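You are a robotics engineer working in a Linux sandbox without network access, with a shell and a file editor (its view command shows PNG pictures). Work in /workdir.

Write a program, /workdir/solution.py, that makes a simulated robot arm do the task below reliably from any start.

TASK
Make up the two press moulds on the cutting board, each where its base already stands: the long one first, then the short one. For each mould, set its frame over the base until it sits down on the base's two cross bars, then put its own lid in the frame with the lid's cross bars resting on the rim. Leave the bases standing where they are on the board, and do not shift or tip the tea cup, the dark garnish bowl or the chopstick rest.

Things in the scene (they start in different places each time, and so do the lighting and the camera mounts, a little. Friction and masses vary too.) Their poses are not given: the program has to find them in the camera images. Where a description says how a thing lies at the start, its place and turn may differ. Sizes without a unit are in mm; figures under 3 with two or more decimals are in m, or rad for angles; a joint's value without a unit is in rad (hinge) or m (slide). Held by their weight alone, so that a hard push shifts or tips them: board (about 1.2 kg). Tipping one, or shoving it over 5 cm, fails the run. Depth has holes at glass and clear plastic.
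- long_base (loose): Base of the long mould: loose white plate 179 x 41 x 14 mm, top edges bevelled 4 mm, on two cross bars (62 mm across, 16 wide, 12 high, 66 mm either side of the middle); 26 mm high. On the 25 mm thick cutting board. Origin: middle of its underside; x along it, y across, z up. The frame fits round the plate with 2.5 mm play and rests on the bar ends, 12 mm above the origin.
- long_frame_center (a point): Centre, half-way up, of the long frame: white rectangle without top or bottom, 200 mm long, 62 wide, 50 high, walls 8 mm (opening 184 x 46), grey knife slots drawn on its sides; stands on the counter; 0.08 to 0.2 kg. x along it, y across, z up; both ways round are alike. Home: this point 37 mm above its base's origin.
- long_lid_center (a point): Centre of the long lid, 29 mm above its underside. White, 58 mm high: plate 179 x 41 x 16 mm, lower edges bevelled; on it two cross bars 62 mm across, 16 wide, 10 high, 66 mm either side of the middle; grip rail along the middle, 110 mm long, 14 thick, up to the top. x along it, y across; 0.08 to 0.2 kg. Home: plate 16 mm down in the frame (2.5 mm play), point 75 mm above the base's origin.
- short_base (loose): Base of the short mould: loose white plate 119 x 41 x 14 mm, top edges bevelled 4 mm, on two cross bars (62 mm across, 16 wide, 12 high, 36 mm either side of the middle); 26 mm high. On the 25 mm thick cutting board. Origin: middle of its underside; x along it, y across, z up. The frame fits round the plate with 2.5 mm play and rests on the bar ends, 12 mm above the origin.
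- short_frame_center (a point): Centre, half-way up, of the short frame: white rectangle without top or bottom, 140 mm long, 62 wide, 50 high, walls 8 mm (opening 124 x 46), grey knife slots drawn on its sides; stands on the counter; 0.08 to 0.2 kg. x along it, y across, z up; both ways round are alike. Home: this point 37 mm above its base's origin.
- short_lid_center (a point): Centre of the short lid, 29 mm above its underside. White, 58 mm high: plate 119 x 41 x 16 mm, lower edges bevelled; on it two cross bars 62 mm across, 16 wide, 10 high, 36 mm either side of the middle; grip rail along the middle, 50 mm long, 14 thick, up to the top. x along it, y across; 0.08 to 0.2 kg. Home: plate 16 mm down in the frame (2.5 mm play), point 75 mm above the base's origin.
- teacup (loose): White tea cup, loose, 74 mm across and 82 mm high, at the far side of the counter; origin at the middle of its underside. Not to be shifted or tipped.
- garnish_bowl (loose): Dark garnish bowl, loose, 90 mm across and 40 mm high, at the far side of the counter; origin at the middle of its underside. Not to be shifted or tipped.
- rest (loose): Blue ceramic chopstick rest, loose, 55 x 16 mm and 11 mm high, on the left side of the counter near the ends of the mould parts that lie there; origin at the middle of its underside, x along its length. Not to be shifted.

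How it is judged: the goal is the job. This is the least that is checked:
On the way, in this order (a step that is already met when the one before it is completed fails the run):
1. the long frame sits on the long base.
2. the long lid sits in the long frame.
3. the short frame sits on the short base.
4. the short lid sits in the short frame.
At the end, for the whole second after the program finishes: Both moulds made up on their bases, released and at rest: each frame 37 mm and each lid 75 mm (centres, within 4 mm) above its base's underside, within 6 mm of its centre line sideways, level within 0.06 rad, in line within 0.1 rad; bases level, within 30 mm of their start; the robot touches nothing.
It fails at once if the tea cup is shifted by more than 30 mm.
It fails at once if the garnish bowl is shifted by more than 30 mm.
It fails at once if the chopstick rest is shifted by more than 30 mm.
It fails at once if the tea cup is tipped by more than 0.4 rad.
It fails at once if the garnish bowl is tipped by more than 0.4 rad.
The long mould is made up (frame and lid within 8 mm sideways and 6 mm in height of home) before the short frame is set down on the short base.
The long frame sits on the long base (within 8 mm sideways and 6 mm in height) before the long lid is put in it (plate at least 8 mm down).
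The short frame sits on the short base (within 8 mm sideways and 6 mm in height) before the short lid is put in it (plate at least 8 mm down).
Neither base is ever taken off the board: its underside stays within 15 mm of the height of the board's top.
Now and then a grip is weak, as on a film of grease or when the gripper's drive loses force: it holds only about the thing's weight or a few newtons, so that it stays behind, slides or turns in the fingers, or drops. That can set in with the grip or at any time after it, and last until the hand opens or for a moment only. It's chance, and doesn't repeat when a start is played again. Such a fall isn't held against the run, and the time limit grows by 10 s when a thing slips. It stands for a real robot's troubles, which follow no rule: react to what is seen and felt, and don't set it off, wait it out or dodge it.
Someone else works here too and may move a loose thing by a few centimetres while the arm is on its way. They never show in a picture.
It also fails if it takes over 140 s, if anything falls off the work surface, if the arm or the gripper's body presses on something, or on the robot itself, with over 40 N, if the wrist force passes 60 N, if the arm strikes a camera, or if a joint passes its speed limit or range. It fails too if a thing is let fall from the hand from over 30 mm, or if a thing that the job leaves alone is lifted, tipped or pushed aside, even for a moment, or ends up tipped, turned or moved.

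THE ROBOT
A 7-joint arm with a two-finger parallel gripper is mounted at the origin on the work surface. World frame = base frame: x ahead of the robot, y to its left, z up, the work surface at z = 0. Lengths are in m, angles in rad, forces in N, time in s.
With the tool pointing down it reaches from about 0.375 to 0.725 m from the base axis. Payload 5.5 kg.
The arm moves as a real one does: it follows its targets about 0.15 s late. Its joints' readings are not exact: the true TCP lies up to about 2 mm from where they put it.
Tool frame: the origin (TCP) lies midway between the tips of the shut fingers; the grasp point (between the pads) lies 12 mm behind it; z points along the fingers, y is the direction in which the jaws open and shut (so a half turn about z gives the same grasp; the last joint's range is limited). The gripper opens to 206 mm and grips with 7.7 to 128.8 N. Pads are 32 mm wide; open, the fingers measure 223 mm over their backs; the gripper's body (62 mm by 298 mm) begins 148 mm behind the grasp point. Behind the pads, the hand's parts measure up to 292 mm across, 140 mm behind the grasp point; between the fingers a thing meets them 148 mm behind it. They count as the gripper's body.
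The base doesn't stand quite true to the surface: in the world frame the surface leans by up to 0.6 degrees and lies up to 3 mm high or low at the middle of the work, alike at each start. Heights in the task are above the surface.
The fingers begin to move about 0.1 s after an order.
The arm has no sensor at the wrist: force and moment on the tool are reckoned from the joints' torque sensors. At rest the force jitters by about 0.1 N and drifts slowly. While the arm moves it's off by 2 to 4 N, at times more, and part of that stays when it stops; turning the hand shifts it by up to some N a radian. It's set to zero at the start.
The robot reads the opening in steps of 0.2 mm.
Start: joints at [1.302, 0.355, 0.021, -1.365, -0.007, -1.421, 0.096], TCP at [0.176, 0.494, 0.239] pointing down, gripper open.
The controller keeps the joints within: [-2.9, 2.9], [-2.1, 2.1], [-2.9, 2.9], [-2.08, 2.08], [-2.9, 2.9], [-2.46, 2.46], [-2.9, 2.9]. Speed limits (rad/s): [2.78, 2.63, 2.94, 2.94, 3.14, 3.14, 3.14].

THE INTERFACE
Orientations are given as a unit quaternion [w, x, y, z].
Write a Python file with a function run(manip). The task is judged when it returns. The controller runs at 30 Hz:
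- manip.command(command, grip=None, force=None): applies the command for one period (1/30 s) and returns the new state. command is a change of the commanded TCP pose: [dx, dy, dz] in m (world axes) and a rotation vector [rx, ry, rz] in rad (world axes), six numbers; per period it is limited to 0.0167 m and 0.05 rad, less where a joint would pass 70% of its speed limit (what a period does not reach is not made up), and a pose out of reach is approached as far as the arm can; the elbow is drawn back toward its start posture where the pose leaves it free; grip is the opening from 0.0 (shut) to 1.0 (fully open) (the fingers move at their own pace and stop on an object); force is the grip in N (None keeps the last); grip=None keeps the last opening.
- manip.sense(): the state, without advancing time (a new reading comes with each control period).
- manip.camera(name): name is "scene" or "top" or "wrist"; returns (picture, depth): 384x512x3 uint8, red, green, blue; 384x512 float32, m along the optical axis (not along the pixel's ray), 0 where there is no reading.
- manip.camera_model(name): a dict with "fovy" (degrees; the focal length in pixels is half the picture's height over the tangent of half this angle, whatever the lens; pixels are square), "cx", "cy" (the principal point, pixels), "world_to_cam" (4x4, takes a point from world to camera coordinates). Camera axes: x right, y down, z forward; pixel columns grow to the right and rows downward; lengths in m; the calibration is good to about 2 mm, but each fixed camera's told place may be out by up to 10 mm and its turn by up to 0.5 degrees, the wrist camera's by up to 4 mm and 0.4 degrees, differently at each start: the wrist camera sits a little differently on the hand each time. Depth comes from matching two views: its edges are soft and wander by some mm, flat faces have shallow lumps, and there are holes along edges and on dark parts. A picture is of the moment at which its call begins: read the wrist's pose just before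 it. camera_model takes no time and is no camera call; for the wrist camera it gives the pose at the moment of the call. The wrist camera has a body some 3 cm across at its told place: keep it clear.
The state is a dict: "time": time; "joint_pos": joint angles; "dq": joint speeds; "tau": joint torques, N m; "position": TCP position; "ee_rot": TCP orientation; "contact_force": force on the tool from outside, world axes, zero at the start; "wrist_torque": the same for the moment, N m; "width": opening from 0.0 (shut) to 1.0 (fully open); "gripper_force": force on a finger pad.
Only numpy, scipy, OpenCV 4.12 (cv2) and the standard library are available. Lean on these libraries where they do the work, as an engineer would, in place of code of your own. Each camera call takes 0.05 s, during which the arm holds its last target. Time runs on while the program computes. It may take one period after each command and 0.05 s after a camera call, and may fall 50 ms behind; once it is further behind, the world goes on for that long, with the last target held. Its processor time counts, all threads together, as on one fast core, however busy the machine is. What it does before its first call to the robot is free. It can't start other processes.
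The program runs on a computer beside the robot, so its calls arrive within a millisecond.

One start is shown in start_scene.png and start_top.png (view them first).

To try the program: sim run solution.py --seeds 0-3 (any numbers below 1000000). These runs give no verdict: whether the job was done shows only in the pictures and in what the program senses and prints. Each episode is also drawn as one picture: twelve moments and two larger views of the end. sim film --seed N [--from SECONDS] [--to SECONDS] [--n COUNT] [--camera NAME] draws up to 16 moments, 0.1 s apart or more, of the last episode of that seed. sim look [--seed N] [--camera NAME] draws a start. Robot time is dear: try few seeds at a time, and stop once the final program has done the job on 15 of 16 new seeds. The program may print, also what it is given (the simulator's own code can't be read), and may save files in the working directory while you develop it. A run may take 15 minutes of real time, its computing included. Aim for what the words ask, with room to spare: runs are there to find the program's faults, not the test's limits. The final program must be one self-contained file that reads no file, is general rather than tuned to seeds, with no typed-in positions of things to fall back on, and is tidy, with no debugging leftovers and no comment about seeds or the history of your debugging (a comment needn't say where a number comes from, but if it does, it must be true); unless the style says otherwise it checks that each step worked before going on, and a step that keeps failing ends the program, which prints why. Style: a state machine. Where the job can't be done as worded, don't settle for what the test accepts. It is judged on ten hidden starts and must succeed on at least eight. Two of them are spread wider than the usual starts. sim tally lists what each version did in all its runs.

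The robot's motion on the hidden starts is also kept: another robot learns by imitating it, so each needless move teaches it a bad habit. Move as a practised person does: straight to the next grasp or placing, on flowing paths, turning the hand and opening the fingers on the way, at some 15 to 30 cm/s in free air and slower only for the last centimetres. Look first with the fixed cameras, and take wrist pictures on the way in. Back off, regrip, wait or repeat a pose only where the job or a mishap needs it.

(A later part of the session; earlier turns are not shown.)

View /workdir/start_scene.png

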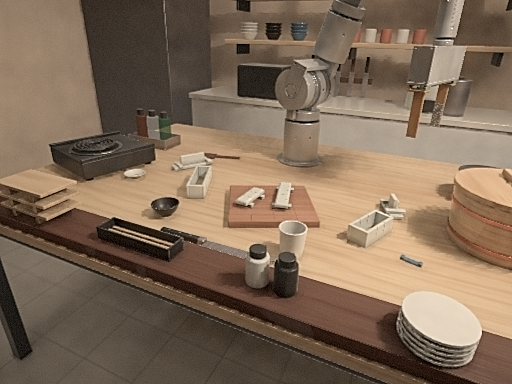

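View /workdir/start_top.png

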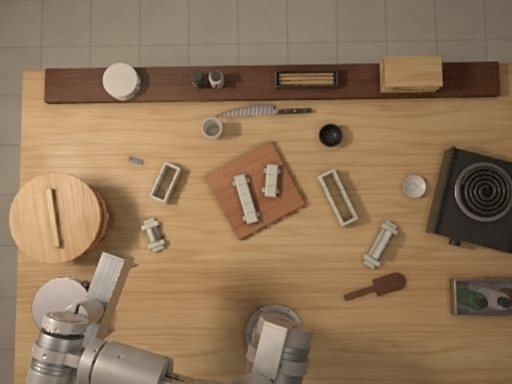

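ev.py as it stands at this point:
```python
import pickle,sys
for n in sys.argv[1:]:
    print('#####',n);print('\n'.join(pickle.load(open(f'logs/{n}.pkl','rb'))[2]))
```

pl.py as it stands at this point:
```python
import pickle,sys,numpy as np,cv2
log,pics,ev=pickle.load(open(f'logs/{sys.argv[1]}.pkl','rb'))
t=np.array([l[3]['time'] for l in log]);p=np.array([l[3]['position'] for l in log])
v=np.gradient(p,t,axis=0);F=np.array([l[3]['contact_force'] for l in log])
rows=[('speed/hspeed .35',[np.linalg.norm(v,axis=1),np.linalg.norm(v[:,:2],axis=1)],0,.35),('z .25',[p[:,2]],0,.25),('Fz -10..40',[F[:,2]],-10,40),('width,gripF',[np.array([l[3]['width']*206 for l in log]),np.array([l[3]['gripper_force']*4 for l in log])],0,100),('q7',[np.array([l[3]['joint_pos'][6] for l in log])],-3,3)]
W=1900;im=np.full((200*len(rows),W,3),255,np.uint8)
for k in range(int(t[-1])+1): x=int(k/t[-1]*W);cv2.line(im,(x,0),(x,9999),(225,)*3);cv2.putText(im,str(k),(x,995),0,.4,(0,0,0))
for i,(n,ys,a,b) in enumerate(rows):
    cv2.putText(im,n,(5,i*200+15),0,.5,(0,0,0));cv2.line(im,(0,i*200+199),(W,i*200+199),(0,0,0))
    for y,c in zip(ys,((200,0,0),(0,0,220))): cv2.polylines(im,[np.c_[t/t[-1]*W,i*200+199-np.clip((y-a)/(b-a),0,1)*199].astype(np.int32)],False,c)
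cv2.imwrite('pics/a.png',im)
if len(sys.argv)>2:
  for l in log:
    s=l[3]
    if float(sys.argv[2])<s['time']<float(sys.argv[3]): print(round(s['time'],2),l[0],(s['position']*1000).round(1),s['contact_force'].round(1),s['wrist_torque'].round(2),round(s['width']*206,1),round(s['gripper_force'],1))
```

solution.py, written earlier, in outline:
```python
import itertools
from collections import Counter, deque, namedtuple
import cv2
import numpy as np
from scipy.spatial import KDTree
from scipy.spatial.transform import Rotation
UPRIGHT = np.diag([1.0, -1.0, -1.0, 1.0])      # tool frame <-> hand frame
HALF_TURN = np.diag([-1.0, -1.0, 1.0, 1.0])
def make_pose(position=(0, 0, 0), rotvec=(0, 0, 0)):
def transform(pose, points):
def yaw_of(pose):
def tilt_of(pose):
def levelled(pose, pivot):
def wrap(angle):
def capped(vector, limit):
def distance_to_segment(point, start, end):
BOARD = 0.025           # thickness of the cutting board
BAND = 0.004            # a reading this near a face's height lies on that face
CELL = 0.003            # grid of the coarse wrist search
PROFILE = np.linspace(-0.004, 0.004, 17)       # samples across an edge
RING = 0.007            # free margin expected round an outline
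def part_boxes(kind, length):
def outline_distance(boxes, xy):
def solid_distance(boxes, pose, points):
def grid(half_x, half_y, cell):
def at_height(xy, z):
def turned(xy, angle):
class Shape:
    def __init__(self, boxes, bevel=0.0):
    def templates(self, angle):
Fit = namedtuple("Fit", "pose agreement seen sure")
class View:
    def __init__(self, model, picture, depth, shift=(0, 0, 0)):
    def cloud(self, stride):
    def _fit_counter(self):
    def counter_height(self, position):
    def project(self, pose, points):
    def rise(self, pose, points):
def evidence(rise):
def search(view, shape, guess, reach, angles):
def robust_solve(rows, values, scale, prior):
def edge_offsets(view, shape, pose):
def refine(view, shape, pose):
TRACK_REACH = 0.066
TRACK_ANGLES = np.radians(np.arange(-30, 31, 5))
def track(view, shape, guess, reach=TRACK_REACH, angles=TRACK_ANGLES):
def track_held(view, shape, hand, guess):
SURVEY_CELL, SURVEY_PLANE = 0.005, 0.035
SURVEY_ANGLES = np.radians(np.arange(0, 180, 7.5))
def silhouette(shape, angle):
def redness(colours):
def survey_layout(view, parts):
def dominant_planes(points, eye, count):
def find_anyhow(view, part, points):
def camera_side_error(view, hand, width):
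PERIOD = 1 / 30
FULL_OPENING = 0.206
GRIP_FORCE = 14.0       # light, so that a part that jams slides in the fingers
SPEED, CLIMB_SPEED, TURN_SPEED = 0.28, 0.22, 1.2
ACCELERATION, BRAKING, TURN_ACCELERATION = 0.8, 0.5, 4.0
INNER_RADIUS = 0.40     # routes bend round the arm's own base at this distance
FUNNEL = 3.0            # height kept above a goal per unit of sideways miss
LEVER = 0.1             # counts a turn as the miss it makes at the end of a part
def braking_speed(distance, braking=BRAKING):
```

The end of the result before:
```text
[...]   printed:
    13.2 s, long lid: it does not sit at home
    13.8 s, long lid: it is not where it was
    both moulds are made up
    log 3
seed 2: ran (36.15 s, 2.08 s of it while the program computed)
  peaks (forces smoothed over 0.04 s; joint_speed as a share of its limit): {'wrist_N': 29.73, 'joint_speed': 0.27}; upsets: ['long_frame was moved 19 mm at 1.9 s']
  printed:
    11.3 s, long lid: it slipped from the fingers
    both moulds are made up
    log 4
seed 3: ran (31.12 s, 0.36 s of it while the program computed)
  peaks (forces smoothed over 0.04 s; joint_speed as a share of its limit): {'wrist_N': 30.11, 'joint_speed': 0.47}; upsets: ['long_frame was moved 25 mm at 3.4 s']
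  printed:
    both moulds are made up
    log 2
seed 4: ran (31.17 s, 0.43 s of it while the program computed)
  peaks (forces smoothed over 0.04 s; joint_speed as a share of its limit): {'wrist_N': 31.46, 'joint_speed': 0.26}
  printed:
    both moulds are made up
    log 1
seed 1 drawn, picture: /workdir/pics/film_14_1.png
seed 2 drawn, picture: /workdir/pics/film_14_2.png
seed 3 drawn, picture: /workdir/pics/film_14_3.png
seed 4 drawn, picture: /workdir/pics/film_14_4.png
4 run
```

```bash
cd /workdir; python3 ev.py 3 | head -42; python3 ev.py 4 | head -42; python3 ev.py 2 | head -9; python3 pl.py 4 9.9 11.6;  python3 pl.py 3 12.2 13.2; python3 pl.py 1
```

View /workdir/pics/a.png

View /workdir/pics/film_14_2.png

```text
##### 3
0.00 == survey long frame z 238.1 w 206.0 f 0.0
0.05 == approach long frame z 238.1 w 206.0 f 0.0
1.27 pic2 approach track 0.100/0.050 [373.4, 361.8, -3.9, -0.2, -0.3, 19.5] ag 0.94 seen 0.87 True hand [302. 421. 200.]
1.98 pic3 approach track 0.100/0.050 [372.0, 361.4, -4.3, -0.1, -0.3, 19.7] ag 1.00 seen 0.82 True hand [374. 361. 108.]
2.70 == grasp long frame z 34.0 w 81.9 f 0.0
3.17 == carry long frame z 23.7 w 62.1 f 14.0
3.70 pic4 carry track_held 0.100/0.050 [0.6, -0.2, -28.3, 0.1, -0.2, 0.0] ag 0.96 seen 0.67 True hand [371. 360.  80.]
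4.92 pic5 carry track_held 0.100/0.050 [0.8, -0.6, -28.5, -0.3, -0.4, 0.2] ag 0.96 seen 0.67 True hand [438.  78. 135.]
4.92 pic5 carry track 0.090/0.026 [476.9, -48.4, 22.1, -0.6, -0.3, 0.4] ag 0.88 seen 0.97 True hand [438.  78. 135.]
5.57 pic6 carry track_held 0.100/0.050 [0.6, -0.2, -28.2, 0.2, -0.2, 0.1] ag 0.96 seen 0.66 True hand [469. -44. 134.]
5.57 pic6 carry track 0.090/0.026 [475.8, -49.7, 21.9, -0.3, -0.3, 0.5] ag 0.81 seen 0.92 True hand [469. -44. 134.]
5.95 == set_down long frame z 92.4 w 62.1 f 14.0
6.68 == release long frame z 63.1 w 62.1 f 14.0
6.98 pic7 release track 0.100/0.050 [476.0, -48.7, 33.1, 0.2, -0.3, 0.5] ag 0.90 seen 0.67 True hand [475. -49.  62.]
6.98 == approach long lid z 61.9 w 69.8 f 0.0
7.80 pic8 approach track 0.090/0.058 [630.8, -250.5, -2.3, 0.1, -0.3, 10.0] ag 0.86 seen 0.82 True hand [ 548. -131.  163.]
8.65 pic9 approach track 0.090/0.058 [629.5, -252.3, -2.5, 0.2, -0.3, 9.8] ag 0.96 seen 0.80 True hand [ 631. -249.  123.]
9.43 == grasp long lid z 40.0 w 44.0 f 0.0
9.97 == carry long lid z 29.7 w 14.0 f 14.0
10.50 pic10 carry track_held 0.090/0.058 [0.3, -0.1, -34.3, -0.5, 0.3, 0.0] ag 0.92 seen 0.49 True hand [ 629. -251.   86.]
11.15 pic11 carry track_held 0.090/0.058 [0.2, 0.1, -34.3, -0.1, 0.4, -0.1] ag 0.93 seen 0.47 True hand [ 549. -150.  140.]
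11.15 pic11 carry track 0.100/0.050 [474.7, -50.3, 33.9, 0.2, -0.1, 0.3] ag 0.94 seen 0.46 True hand [ 549. -150.  140.]
11.77 pic12 carry track_held 0.090/0.058 [0.3, 0.2, -34.3, 0.1, 0.2, -0.4] ag 0.92 seen 0.47 True hand [480. -59. 140.]
11.77 pic12 carry track 0.100/0.050 [475.2, -49.3, 33.6, 0.8, -0.0, 0.3] ag 0.92 seen 0.18 True hand [480. -59. 140.]
12.08 == set_down long lid z 130.9 w 14.0 f 14.0
12.85 == release long lid z 102.9 w 14.0 f 14.0
13.15 pic13 release track 0.090/0.058 [475.6, -50.3, 67.7, -0.2, -0.0, 1.3] ag 0.55 seen 0.57 False hand [475. -50. 103.]
13.15 == find long lid z 102.6 w 29.5 f 0.0
13.37 pic14 find track 0.090/0.058 [475.9, -50.4, 67.6, -0.3, -0.2, 1.2] ag 0.57 seen 0.60 True hand [473. -49. 115.]
13.37 == approach long lid z 115.1 w 30.0 f 0.0
13.75 pic15 approach track 0.090/0.058 [475.5, -50.2, 67.8, -0.1, -0.1, 0.9] ag 0.54 seen 0.66 False hand [473. -49. 137.]
13.75 == find long lid z 137.0 w 30.0 f 0.0
14.00 pic16 find track 0.090/0.058 [475.3, -50.3, 67.9, -0.4, -0.1, 1.2] ag 0.58 seen 0.75 True hand [477. -50. 148.]
14.00 == approach long lid z 147.5 w 41.1 f 0.0
14.08 pic17 approach track 0.090/0.058 [475.3, -50.3, 67.8, -0.2, -0.2, 1.1] ag 0.56 seen 0.78 True hand [477. -49. 147.]
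14.80 == grasp long lid z 108.1 w 44.0 f 0.0
15.33 == carry long lid z 100.5 w 14.0 f 14.0
15.70 pic18 carry track_held 0.090/0.058 [0.4, -0.0, -32.8, -0.1, -0.1, 0.1] ag 0.90 seen 0.47 True hand [474. -49. 116.]
15.70 pic18 carry track 0.100/0.050 [473.3, -48.9, 33.7, 0.1, -0.2, 0.7] ag 0.96 seen 0.51 True hand [474. -49. 116.]
16.02 == set_down long lid z 127.0 w 14.0 f 14.0
16.78 == release long lid z 101.7 w 14.0 f 14.0
##### 4
0.00 == survey long frame z 238.1 w 206.0 f 0.0
0.05 == approach long frame z 238.1 w 206.0 f 0.0
1.77 pic2 approach track 0.100/0.050 [511.2, 335.4, -7.3, -0.9, 0.2, 100.5] ag 0.93 seen 0.72 True hand [438. 380. 194.]
2.42 pic3 approach track 0.100/0.050 [527.6, 326.4, -7.2, -0.8, 0.0, 100.4] ag 0.98 seen 0.77 True hand [510. 340. 109.]
3.37 == grasp long frame z 30.4 w 81.9 f 0.0
3.83 == carry long frame z 21.4 w 62.1 f 14.0
4.37 pic4 carry track_held 0.100/0.050 [0.6, -0.5, -28.3, -0.7, 0.2, 0.1] ag 0.96 seen 0.68 True hand [527. 325.  79.]
5.65 pic5 carry track_held 0.100/0.050 [0.7, -0.3, -28.3, -0.5, 0.2, -0.0] ag 0.97 seen 0.67 True hand [463.  28. 135.]
5.65 pic5 carry track 0.090/0.026 [429.7, -76.3, 18.2, -0.7, -0.2, 17.0] ag 0.87 seen 0.35 True hand [463.  28. 135.]
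6.23 pic6 carry track_held 0.100/0.050 [0.7, -0.3, -28.3, -0.4, 0.2, 0.1] ag 0.97 seen 0.68 True hand [434. -67. 131.]
6.23 pic6 carry track 0.090/0.026 [429.0, -75.5, 17.6, -1.0, -0.3, 17.1] ag 0.83 seen 0.95 True hand [434. -67. 131.]
6.65 == set_down long frame z 88.3 w 62.1 f 14.0
7.35 == release long frame z 59.1 w 62.1 f 14.0
7.65 pic7 release track 0.100/0.050 [429.0, -73.4, 29.6, -0.0, -0.3, 16.9] ag 0.90 seen 0.68 True hand [428. -74.  58.]
7.65 == approach long lid z 57.9 w 69.8 f 0.0
8.73 pic8 approach track 0.090/0.058 [506.9, -365.2, -7.1, 0.3, -0.2, 30.9] ag 0.90 seen 0.66 True hand [ 485. -243.  164.]
9.48 pic9 approach track 0.090/0.058 [506.2, -365.5, -7.5, -0.4, -0.1, 31.0] ag 0.88 seen 0.86 True hand [ 509. -363.  118.]
10.30 == grasp long lid z 32.8 w 44.0 f 0.0
10.83 == carry long lid z 24.0 w 14.0 f 13.9
11.27 == find long lid z 58.9 w 8.5 f 0.0
11.53 pic10 find track 0.090/0.058 [504.6, -361.3, 26.6, 0.6, -2.5, 30.9] ag 0.00 seen 0.00 False hand [ 506. -362.  107.]
12.45 == approach long lid z 182.7 w 30.0 f 0.0
14.28 pic12 approach track 0.090/0.058 [503.0, -360.6, -7.9, 0.1, -0.3, 30.8] ag 0.91 seen 0.92 True hand [ 460. -387.  183.]
15.00 pic13 approach track 0.090/0.058 [503.3, -360.7, -7.6, -0.3, -0.3, 30.7] ag 0.97 seen 0.87 True hand [ 503. -359.  110.]
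15.78 == grasp long lid z 33.4 w 44.0 f 0.0
16.32 == carry long lid z 25.0 w 14.0 f 14.0
16.85 pic14 carry track_held 0.090/0.058 [0.3, 0.7, -32.3, -0.3, -0.2, -0.9] ag 0.90 seen 0.49 True hand [ 502. -360.   82.]
17.67 pic15 carry track_held 0.090/0.058 [0.3, 0.6, -32.2, 0.3, -0.0, -0.3] ag 0.95 seen 0.49 True hand [ 456. -190.  135.]
17.67 pic15 carry track 0.100/0.050 [428.3, -74.5, 29.0, -0.5, -0.5, 17.0] ag 0.96 seen 0.82 True hand [ 456. -190.  135.]
18.28 pic16 carry track_held 0.090/0.058 [0.1, 0.4, -32.1, -0.2, -0.0, -0.7] ag 0.93 seen 0.48 True hand [428. -83. 134.]
18.28 pic16 carry track 0.100/0.050 [429.1, -74.8, 30.2, -0.9, 0.1, 17.2] ag 0.98 seen 0.31 True hand [428. -83. 134.]
18.50 == set_down long lid z 128.9 w 14.0 f 14.0
19.30 == release long lid z 97.3 w 14.0 f 14.0
19.63 pic17 release track 0.090/0.058 [429.2, -74.1, 64.0, 0.1, -0.2, 17.5] ag 0.60 seen 0.60 True hand [428. -74.  97.]
19.63 == approach short frame z 97.3 w 29.8 f 0.0
21.08 pic18 approach track 0.070/0.050 [323.6, 281.3, -8.6, -0.9, 0.2, 94.3] ag 0.97 seen 0.99 True hand [358. 204. 163.]
21.73 pic19 approach track 0.070/0.050 [324.8, 281.4, -8.1, -0.7, 0.3, 94.4] ag 0.97 seen 1.00 True hand [323. 284. 107.]
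22.45 == grasp short frame z 30.5 w 81.9 f 0.0
22.92 == carry short frame z 20.5 w 62.1 f 14.0
23.45 pic20 carry track_held 0.070/0.050 [2.0, -0.7, -28.2, -0.9, 0.2, -0.3] ag 0.96 seen 0.74 True hand [325. 281.  77.]
24.23 pic21 carry track_held 0.070/0.050 [1.9, -0.3, -28.2, -0.5, 0.1, -0.3] ag 0.96 seen 0.74 True hand [415. 147. 136.]
##### 2
0.00 == survey long frame z 238.1 w 206.0 f 0.0
0.05 == approach long frame z 238.1 w 206.0 f 0.0
3.76 pic2 approach track 0.100/0.050 [624.1, -291.3, -3.2, -0.5, -0.1, 77.7] ag 0.92 seen 0.59 True hand [ 591. -235.  194.]
4.31 pic3 approach track 0.100/0.050 [624.1, -291.0, -3.2, -0.3, 0.1, 77.9] ag 0.99 seen 0.84 True hand [ 624. -294.  111.]
5.03 == grasp long frame z 35.1 w 81.9 f 0.0
5.49 == carry long frame z 24.4 w 62.1 f 13.9
6.03 pic4 carry track_held 0.100/0.050 [-0.2, -0.1, -27.4, -0.4, 0.2, -0.0] ag 0.97 seen 0.65 True hand [ 623. -289.   81.]
6.91 pic5 carry track_held 0.100/0.050 [0.1, -0.1, -27.3, -0.4, 0.1, 0.1] ag 0.97 seen 0.65 True hand [ 604. -100.  132.]
9.93 approach [ 505.8 -363.7   58.5] [-1.7 -1.8 -0.9] [ 0.12 -0.01 -0.16] 44.0 0.0
9.97 approach [ 505.9 -363.8   55.8] [-1.2 -2.1 -0.1] [ 0.09 -0.01 -0.14] 44.0 0.0
10.0 approach [ 506.1 -364.    53.4] [-1.2 -1.8  0.3] [ 0.06 -0.03 -0.13] 44.0 0.0
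10.03 approach [ 506.3 -364.3   51.2] [-1.3 -1.   1.2] [-0.02 -0.06 -0.11] 44.0 0.0
10.07 approach [ 506.5 -364.6   49. ] [-0.8 -1.3  0.4] [ 0.04 -0.04 -0.09] 44.0 0.0
10.1 approach [ 506.8 -364.9   46.8] [-0.3 -1.8 -0.2] [ 0.08  0.   -0.09] 44.0 0.0
10.13 approach [ 506.8 -365.1   44.5] [-0.2 -2.2  0. ] [ 0.09 -0.01 -0.09] 44.0 0.0
10.17 approach [ 506.9 -365.2   42.2] [-0.6 -1.9  0. ] [ 0.08 -0.02 -0.1 ] 44.0 0.0
10.2 approach [ 506.8 -365.3   39.9] [-0.7 -1.8  0.3] [ 0.05 -0.02 -0.09] 44.0 0.0
10.23 approach [ 506.7 -365.3   37.5] [-0.9 -2.3  0.5] [ 0.05 -0.04 -0.13] 44.0 0.0
10.27 approach [ 506.5 -365.1   35. ] [-0.7 -1.8 -0.6] [ 0.09 -0.01 -0.1 ] 44.0 0.0
10.3 approach [ 506.2 -365.    32.8] [-0.5 -1.7 -0.2] [ 0.05 -0.01 -0.09] 44.0 0.0
10.33 grasp [ 506.  -364.8   30.6] [-0.5 -1.5 -0.5] [ 0.05 -0.01 -0.08] 44.0 0.0
10.37 grasp [ 505.7 -364.6   28.8] [-1.1 -2.1 -0.6] [ 0.09 -0.01 -0.13] 44.0 0.0
10.4 grasp [ 505.5 -364.5   27.4] [-1.4 -1.6 -0.2] [ 0.03 -0.04 -0.13] 44.0 0.0
10.43 grasp [ 505.4 -364.5   26.3] [-0.9 -2.1 -0.4] [ 0.08 -0.   -0.11] 41.8 0.0
10.47 grasp [ 505.4 -364.4   25.6] [-1.3 -1.8 -0.6] [ 0.09 -0.01 -0.14] 38.2 0.0
10.5 grasp [ 505.5 -364.5   25.2] [-1.5 -1.9 -0.6] [ 0.11 -0.03 -0.16] 33.9 0.0
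10.53 grasp [ 505.7 -364.6   25. ] [-1.2 -2.1  0.2] [ 0.06 -0.07 -0.16] 29.7 0.0
10.57 grasp [ 505.9 -364.8   24.8] [-1.3 -2.1  0.1] [ 0.07 -0.05 -0.16] 26.1 0.0
10.6 grasp [ 506.  -364.9   24.8] [-1.4 -2.1  0. ] [ 0.08 -0.04 -0.16] 23.2 0.0
10.63 grasp [ 506.1 -364.9   24.6] [-1.1 -2.  -0.2] [ 0.08 -0.04 -0.14] 20.8 0.0
10.67 grasp [ 506.1 -364.9   24.5] [-0.9 -1.6  0.2] [ 0.06 -0.04 -0.12] 18.7 0.0
10.7 grasp [ 506.  -364.9   24.3] [-0.7 -1.5  0.3] [ 0.05 -0.02 -0.11] 16.8 0.0
10.73 grasp [ 506.  -364.8   24.2] [-0.9 -1.5  0. ] [ 0.04 -0.03 -0.11] 15.0 0.1
10.77 grasp [ 505.9 -364.9   24.1] [-2.2  0.4 15.5] [0.78 0.42 0.01] 14.0 14.0
10.8 grasp [ 505.9 -364.9   24.1] [-6.2  5.  29.4] [2.2  1.54 0.04] 14.0 14.1
10.83 grasp [ 506. -365.   24.] [-6.1  4.2 27.1] [ 1.81  1.49 -0.01] 14.0 13.9
10.87 carry [ 506.1 -365.1   24. ] [-7.4  5.9 31.4] [ 2.31  1.8  -0.02] 14.0 14.0
10.9 carry [ 506.2 -365.1   24. ] [-5.1  2.8 20.2] [ 1.5   1.18 -0.04] 14.0 14.0
10.93 carry [ 506.2 -365.2   24. ] [ 1.1 -4.5  0.6] [-0.17 -0.23 -0.15] 14.0 13.9
10.97 carry [ 506.3 -365.2   24.1] [-0.9 -2.  -0.9] [ 0.14  0.07 -0.12] 14.0 6.7
11.0 carry [ 506.6 -365.2   24.4] [-0.4 -2.6 -1.8] [ 0.13 -0.01 -0.13] 14.0 5.6
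11.03 carry [ 506.5 -365.1   25.3] [ 1.  -3.9 -2.3] [-0.1  -0.29 -0.15] 14.0 5.4
11.07 carry [ 505.3 -364.3   26.8] [ 0.5 -2.9 -3.1] [-0.08 -0.17 -0.09] 14.0 5.3
11.1 carry [ 503.6 -363.2   29.3] [-0.5 -1.9 -3.1] [-0.01 -0.05 -0.07] 14.0 5.3
11.13 carry [ 502.1 -362.3   33.1] [-1.5 -0.7 -3.7] [ 0.05  0.03 -0.08] 14.0 5.3
11.17 carry [ 501.3 -361.8   38.3] [-1.7 -0.7 -3.6] [ 0.1   0.07 -0.09] 14.0 5.3
11.2 carry [ 501.3 -361.9   44.4] [-2.1 -0.7 -2.6] [ 0.23  0.09 -0.14] 14.0 5.3
11.23 carry [ 501.9 -362.2   51.5] [-2.1 -1.1 -2. ] [ 0.21  0.06 -0.15] 13.9 5.3
11.27 carry [ 502.7 -362.8   58.9] [-0.7 -0.9 -0.8] [ 0.05 -0.01 -0.08] 8.5 0.0
11.3 find [ 503.6 -363.3   66.6] [-0.5 -2.  -0.2] [ 0.04 -0.   -0.08] 4.2 0.0
11.33 find [ 504.5 -363.6   74.2] [-0.9 -3.2 -0.4] [ 0.1  -0.03 -0.15] 2.1 0.0
11.37 find [ 505.2 -363.6   81.5] [-1.6 -1.9 -0. ] [ 0.09 -0.09 -0.19] 1.0 0.0
11.4 find [ 505.7 -363.4   88.3] [-1.3 -1.3  1.1] [ 0.08 -0.05 -0.14] 4.0 0.0
11.43 find [ 505.8 -363.1   94.2] [-1.5 -1.8  1. ] [ 0.17 -0.03 -0.18] 9.7 0.0
11.47 find [ 505.9 -362.7   99.4] [-1.  -2.   1.2] [ 0.18 -0.01 -0.14] 16.9 0.0
11.5 find [ 505.9 -362.5  103.6] [-0.8 -2.3  0.8] [ 0.19  0.04 -0.11] 23.4 0.0
11.53 find [ 506.  -362.2  106.9] [-1.  -1.4  0.6] [ 0.19  0.04 -0.11] 26.8 0.0
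12.22 set_down [475.  -50.5 124.2] [-6.5  0.7 -0.9] [ 0.02  0.19 -0.09] 14.0 14.0
12.25 set_down [475.1 -50.4 122.8] [-6.6  0.4 -0.5] [-0.    0.14 -0.13] 14.0 14.0
12.28 set_down [475.4 -50.4 121.5] [-6.8  0.5 -0. ] [-0.01  0.08 -0.12] 14.0 14.0
12.32 set_down [475.6 -50.4 120.1] [-6.4 -0.  -0.2] [-0.02  0.09 -0.16] 14.0 14.0
12.35 set_down [475.7 -50.3 118.7] [-6.3 -0.3 -0.3] [-0.02  0.09 -0.18] 14.0 14.0
12.38 set_down [475.8 -50.3 117.3] [-6.4 -0.  -0.7] [-0.01  0.12 -0.16] 14.0 14.0
12.42 set_down [475.7 -50.2 115.9] [-6.7  0.1  0.1] [-0.02  0.08 -0.15] 14.0 14.0
12.45 set_down [475.6 -50.1 114.5] [-6.8  0.2  0.2] [-0.02  0.08 -0.15] 14.0 14.0
12.48 set_down [475.4 -50.1 113. ] [-6.8  0.6  0.3] [-0.01  0.06 -0.11] 14.0 14.0
12.52 set_down [475.3 -50.  111.6] [-6.9  0.7  0.9] [-0.02  0.03 -0.11] 14.0 14.0
12.55 set_down [475.1 -49.9 110.2] [-6.3  0.3  0.2] [-0.01  0.05 -0.13] 14.0 14.0
12.58 set_down [475.  -49.9 108.9] [-6.5  1.2  0.1] [ 0.    0.06 -0.07] 14.0 14.0
12.62 set_down [474.9 -49.9 107.7] [-6.6  1.2  0.2] [ 0.    0.05 -0.06] 14.0 14.0
12.65 set_down [474.8 -49.8 106.6] [-7.   1.4  0.2] [ 0.    0.07 -0.07] 14.0 14.0
12.68 set_down [474.7 -49.8 105.6] [-6.9  1.1  0.4] [-0.    0.05 -0.07] 14.0 14.0
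12.72 set_down [474.7 -49.8 104.8] [-7.2  0.8 -0.1] [-0.    0.09 -0.1 ] 14.0 14.0
12.75 set_down [474.7 -49.8 104.1] [-7.5  0.8  0. ] [-0.    0.09 -0.1 ] 14.0 14.0
12.78 set_down [474.8 -49.8 103.6] [-7.6  0.9 -0.3] [ 0.01  0.12 -0.11] 14.0 14.0
12.82 set_down [474.8 -49.8 103.2] [-7.1  0.8 -0.4] [ 0.01  0.11 -0.11] 14.0 14.0
12.85 set_down [474.9 -49.8 102.9] [-6.8  0.9 -0.3] [ 0.    0.1  -0.09] 14.0 14.0
12.88 release [475.  -49.8 102.7] [-6.9  0.8 -0.4] [ 0.01  0.11 -0.1 ] 14.0 14.0
12.92 release [475.1 -49.8 102.6] [-6.9  0.8 -0.3] [ 0.    0.12 -0.1 ] 14.0 14.0
12.95 release [475.1 -49.8 102.5] [-7.1  0.9  0.4] [-0.    0.14 -0.1 ] 14.0 14.0
12.98 release [475.2 -49.8 102.6] [-6.6  0.8  1. ] [ 0.03  0.1  -0.11] 16.9 0.0
13.02 release [475.3 -49.8 102.6] [-6.7  0.5  1.2] [ 0.01  0.1  -0.12] 22.4 0.0
13.05 release [475.2 -49.8 102.5] [-6.9  0.5  1.1] [-0.01  0.1  -0.11] 26.3 0.0
13.08 release [475.2 -49.9 102.6] [-6.8  0.6  1.1] [ 0.    0.11 -0.12] 28.2 0.0
13.12 release [475.2 -49.8 102.6] [-6.8  0.5  1. ] [ 0.    0.11 -0.12] 29.0 0.0
13.15 release [475.2 -49.9 102.6] [-5.8  0.3  0.9] [-0.02 -0.03 -0.12] 29.5 0.0
```

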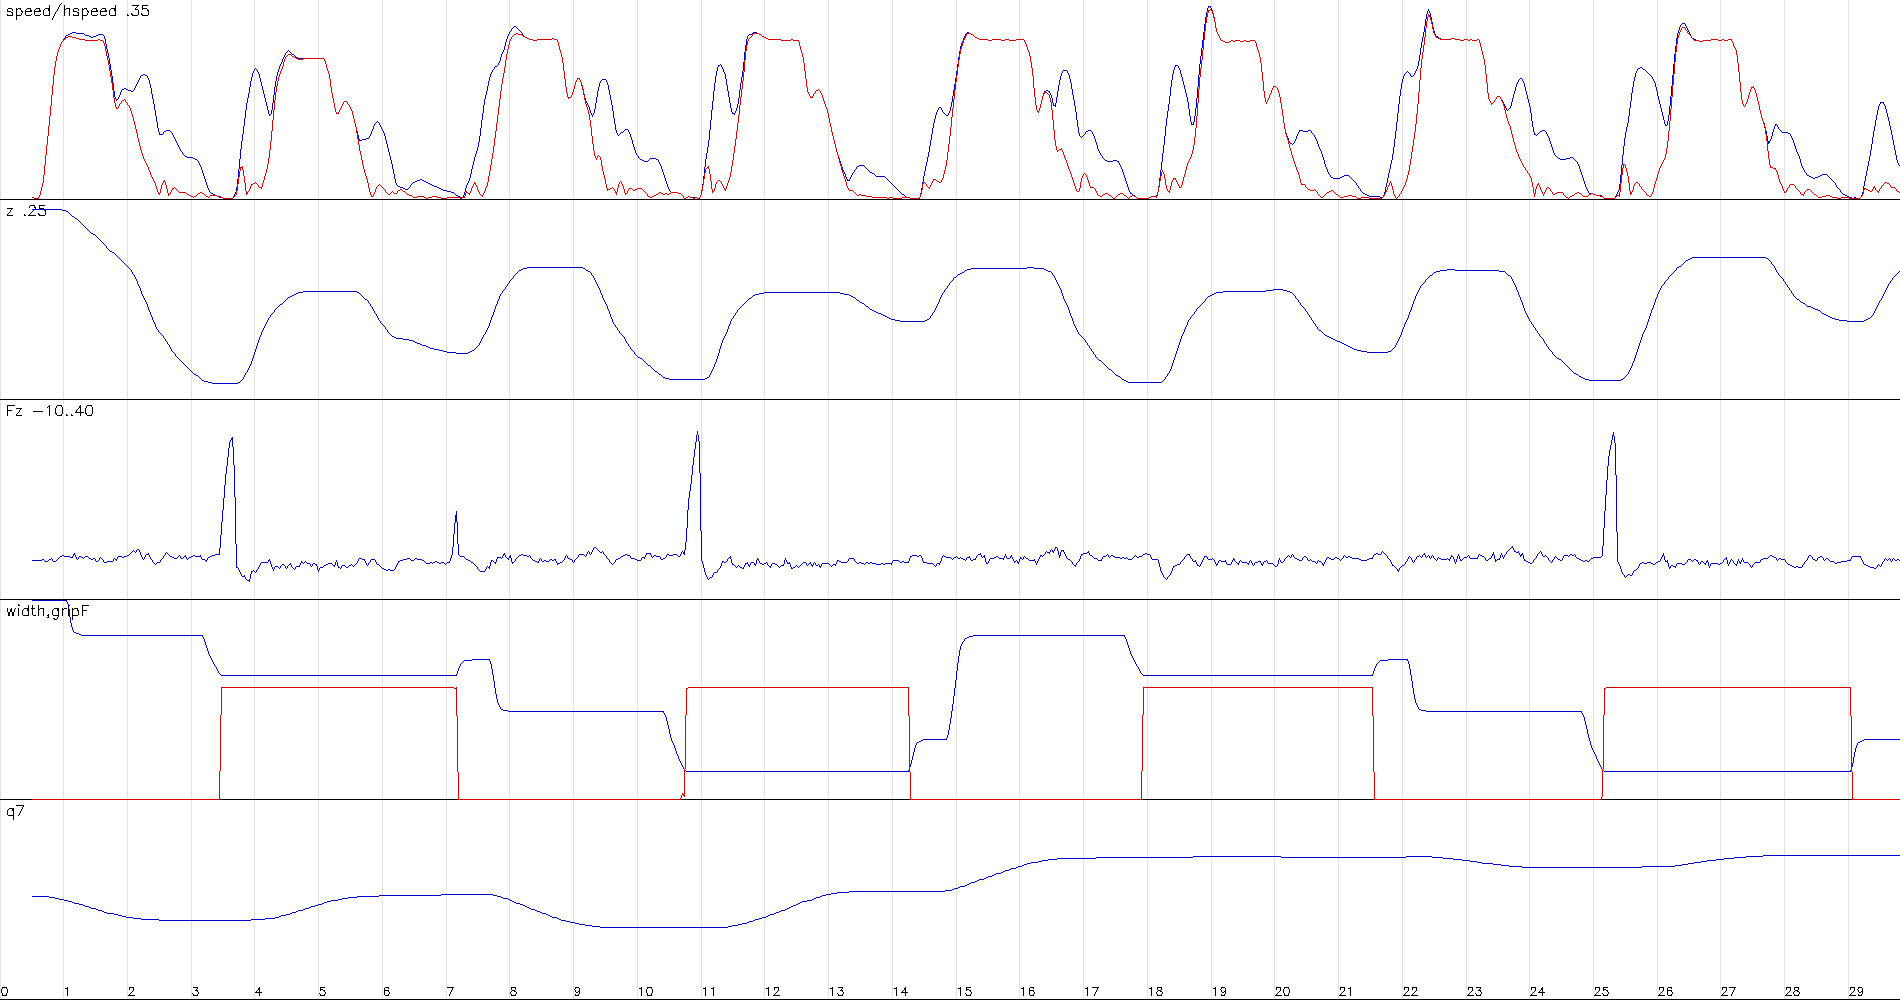

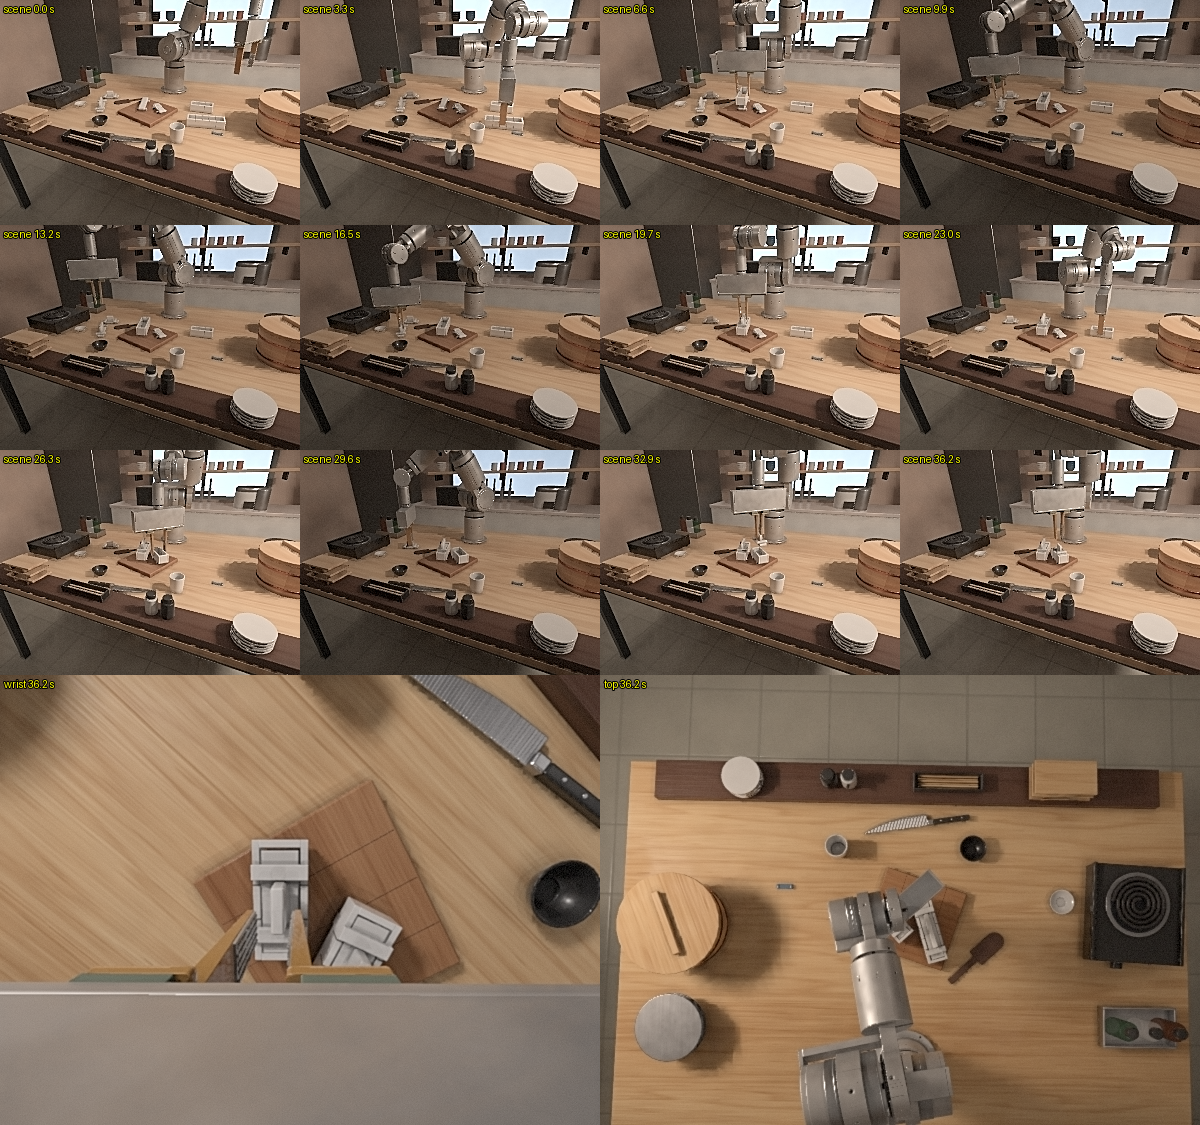

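```bash
cd /workdir; for s in $(seq 100 139); do sim look --seed $s --camera top >/dev/null; done; ls pics | tail -3; ls -t pics/look_* | head -40 | tac > looks.txt; cat > t3.py <<'E'
from solution import *
import pickle
j=Job();d=pickle.load(open('data/cap0.pkl','rb'));m=d['top'][0]
ims=[]
for f in open('looks.txt').read().split():
    im=cv2.imread(f)
    im=cv2.resize(im,(512,384),interpolation=cv2.INTER_AREA) if im.shape[1]!=512 else im
    ims.append(cv2.resize(im[100:290,100:430],None,fx=1.2,fy=1.2))
cv2.imwrite('pics/a.png',np.vstack([np.hstack(ims[i:i+5]) for i in range(0,40,5)]))
E
python3 t3.py
```

View /workdir/pics/a.png

```text
look_7.png
look_8.png
look_9.png
```

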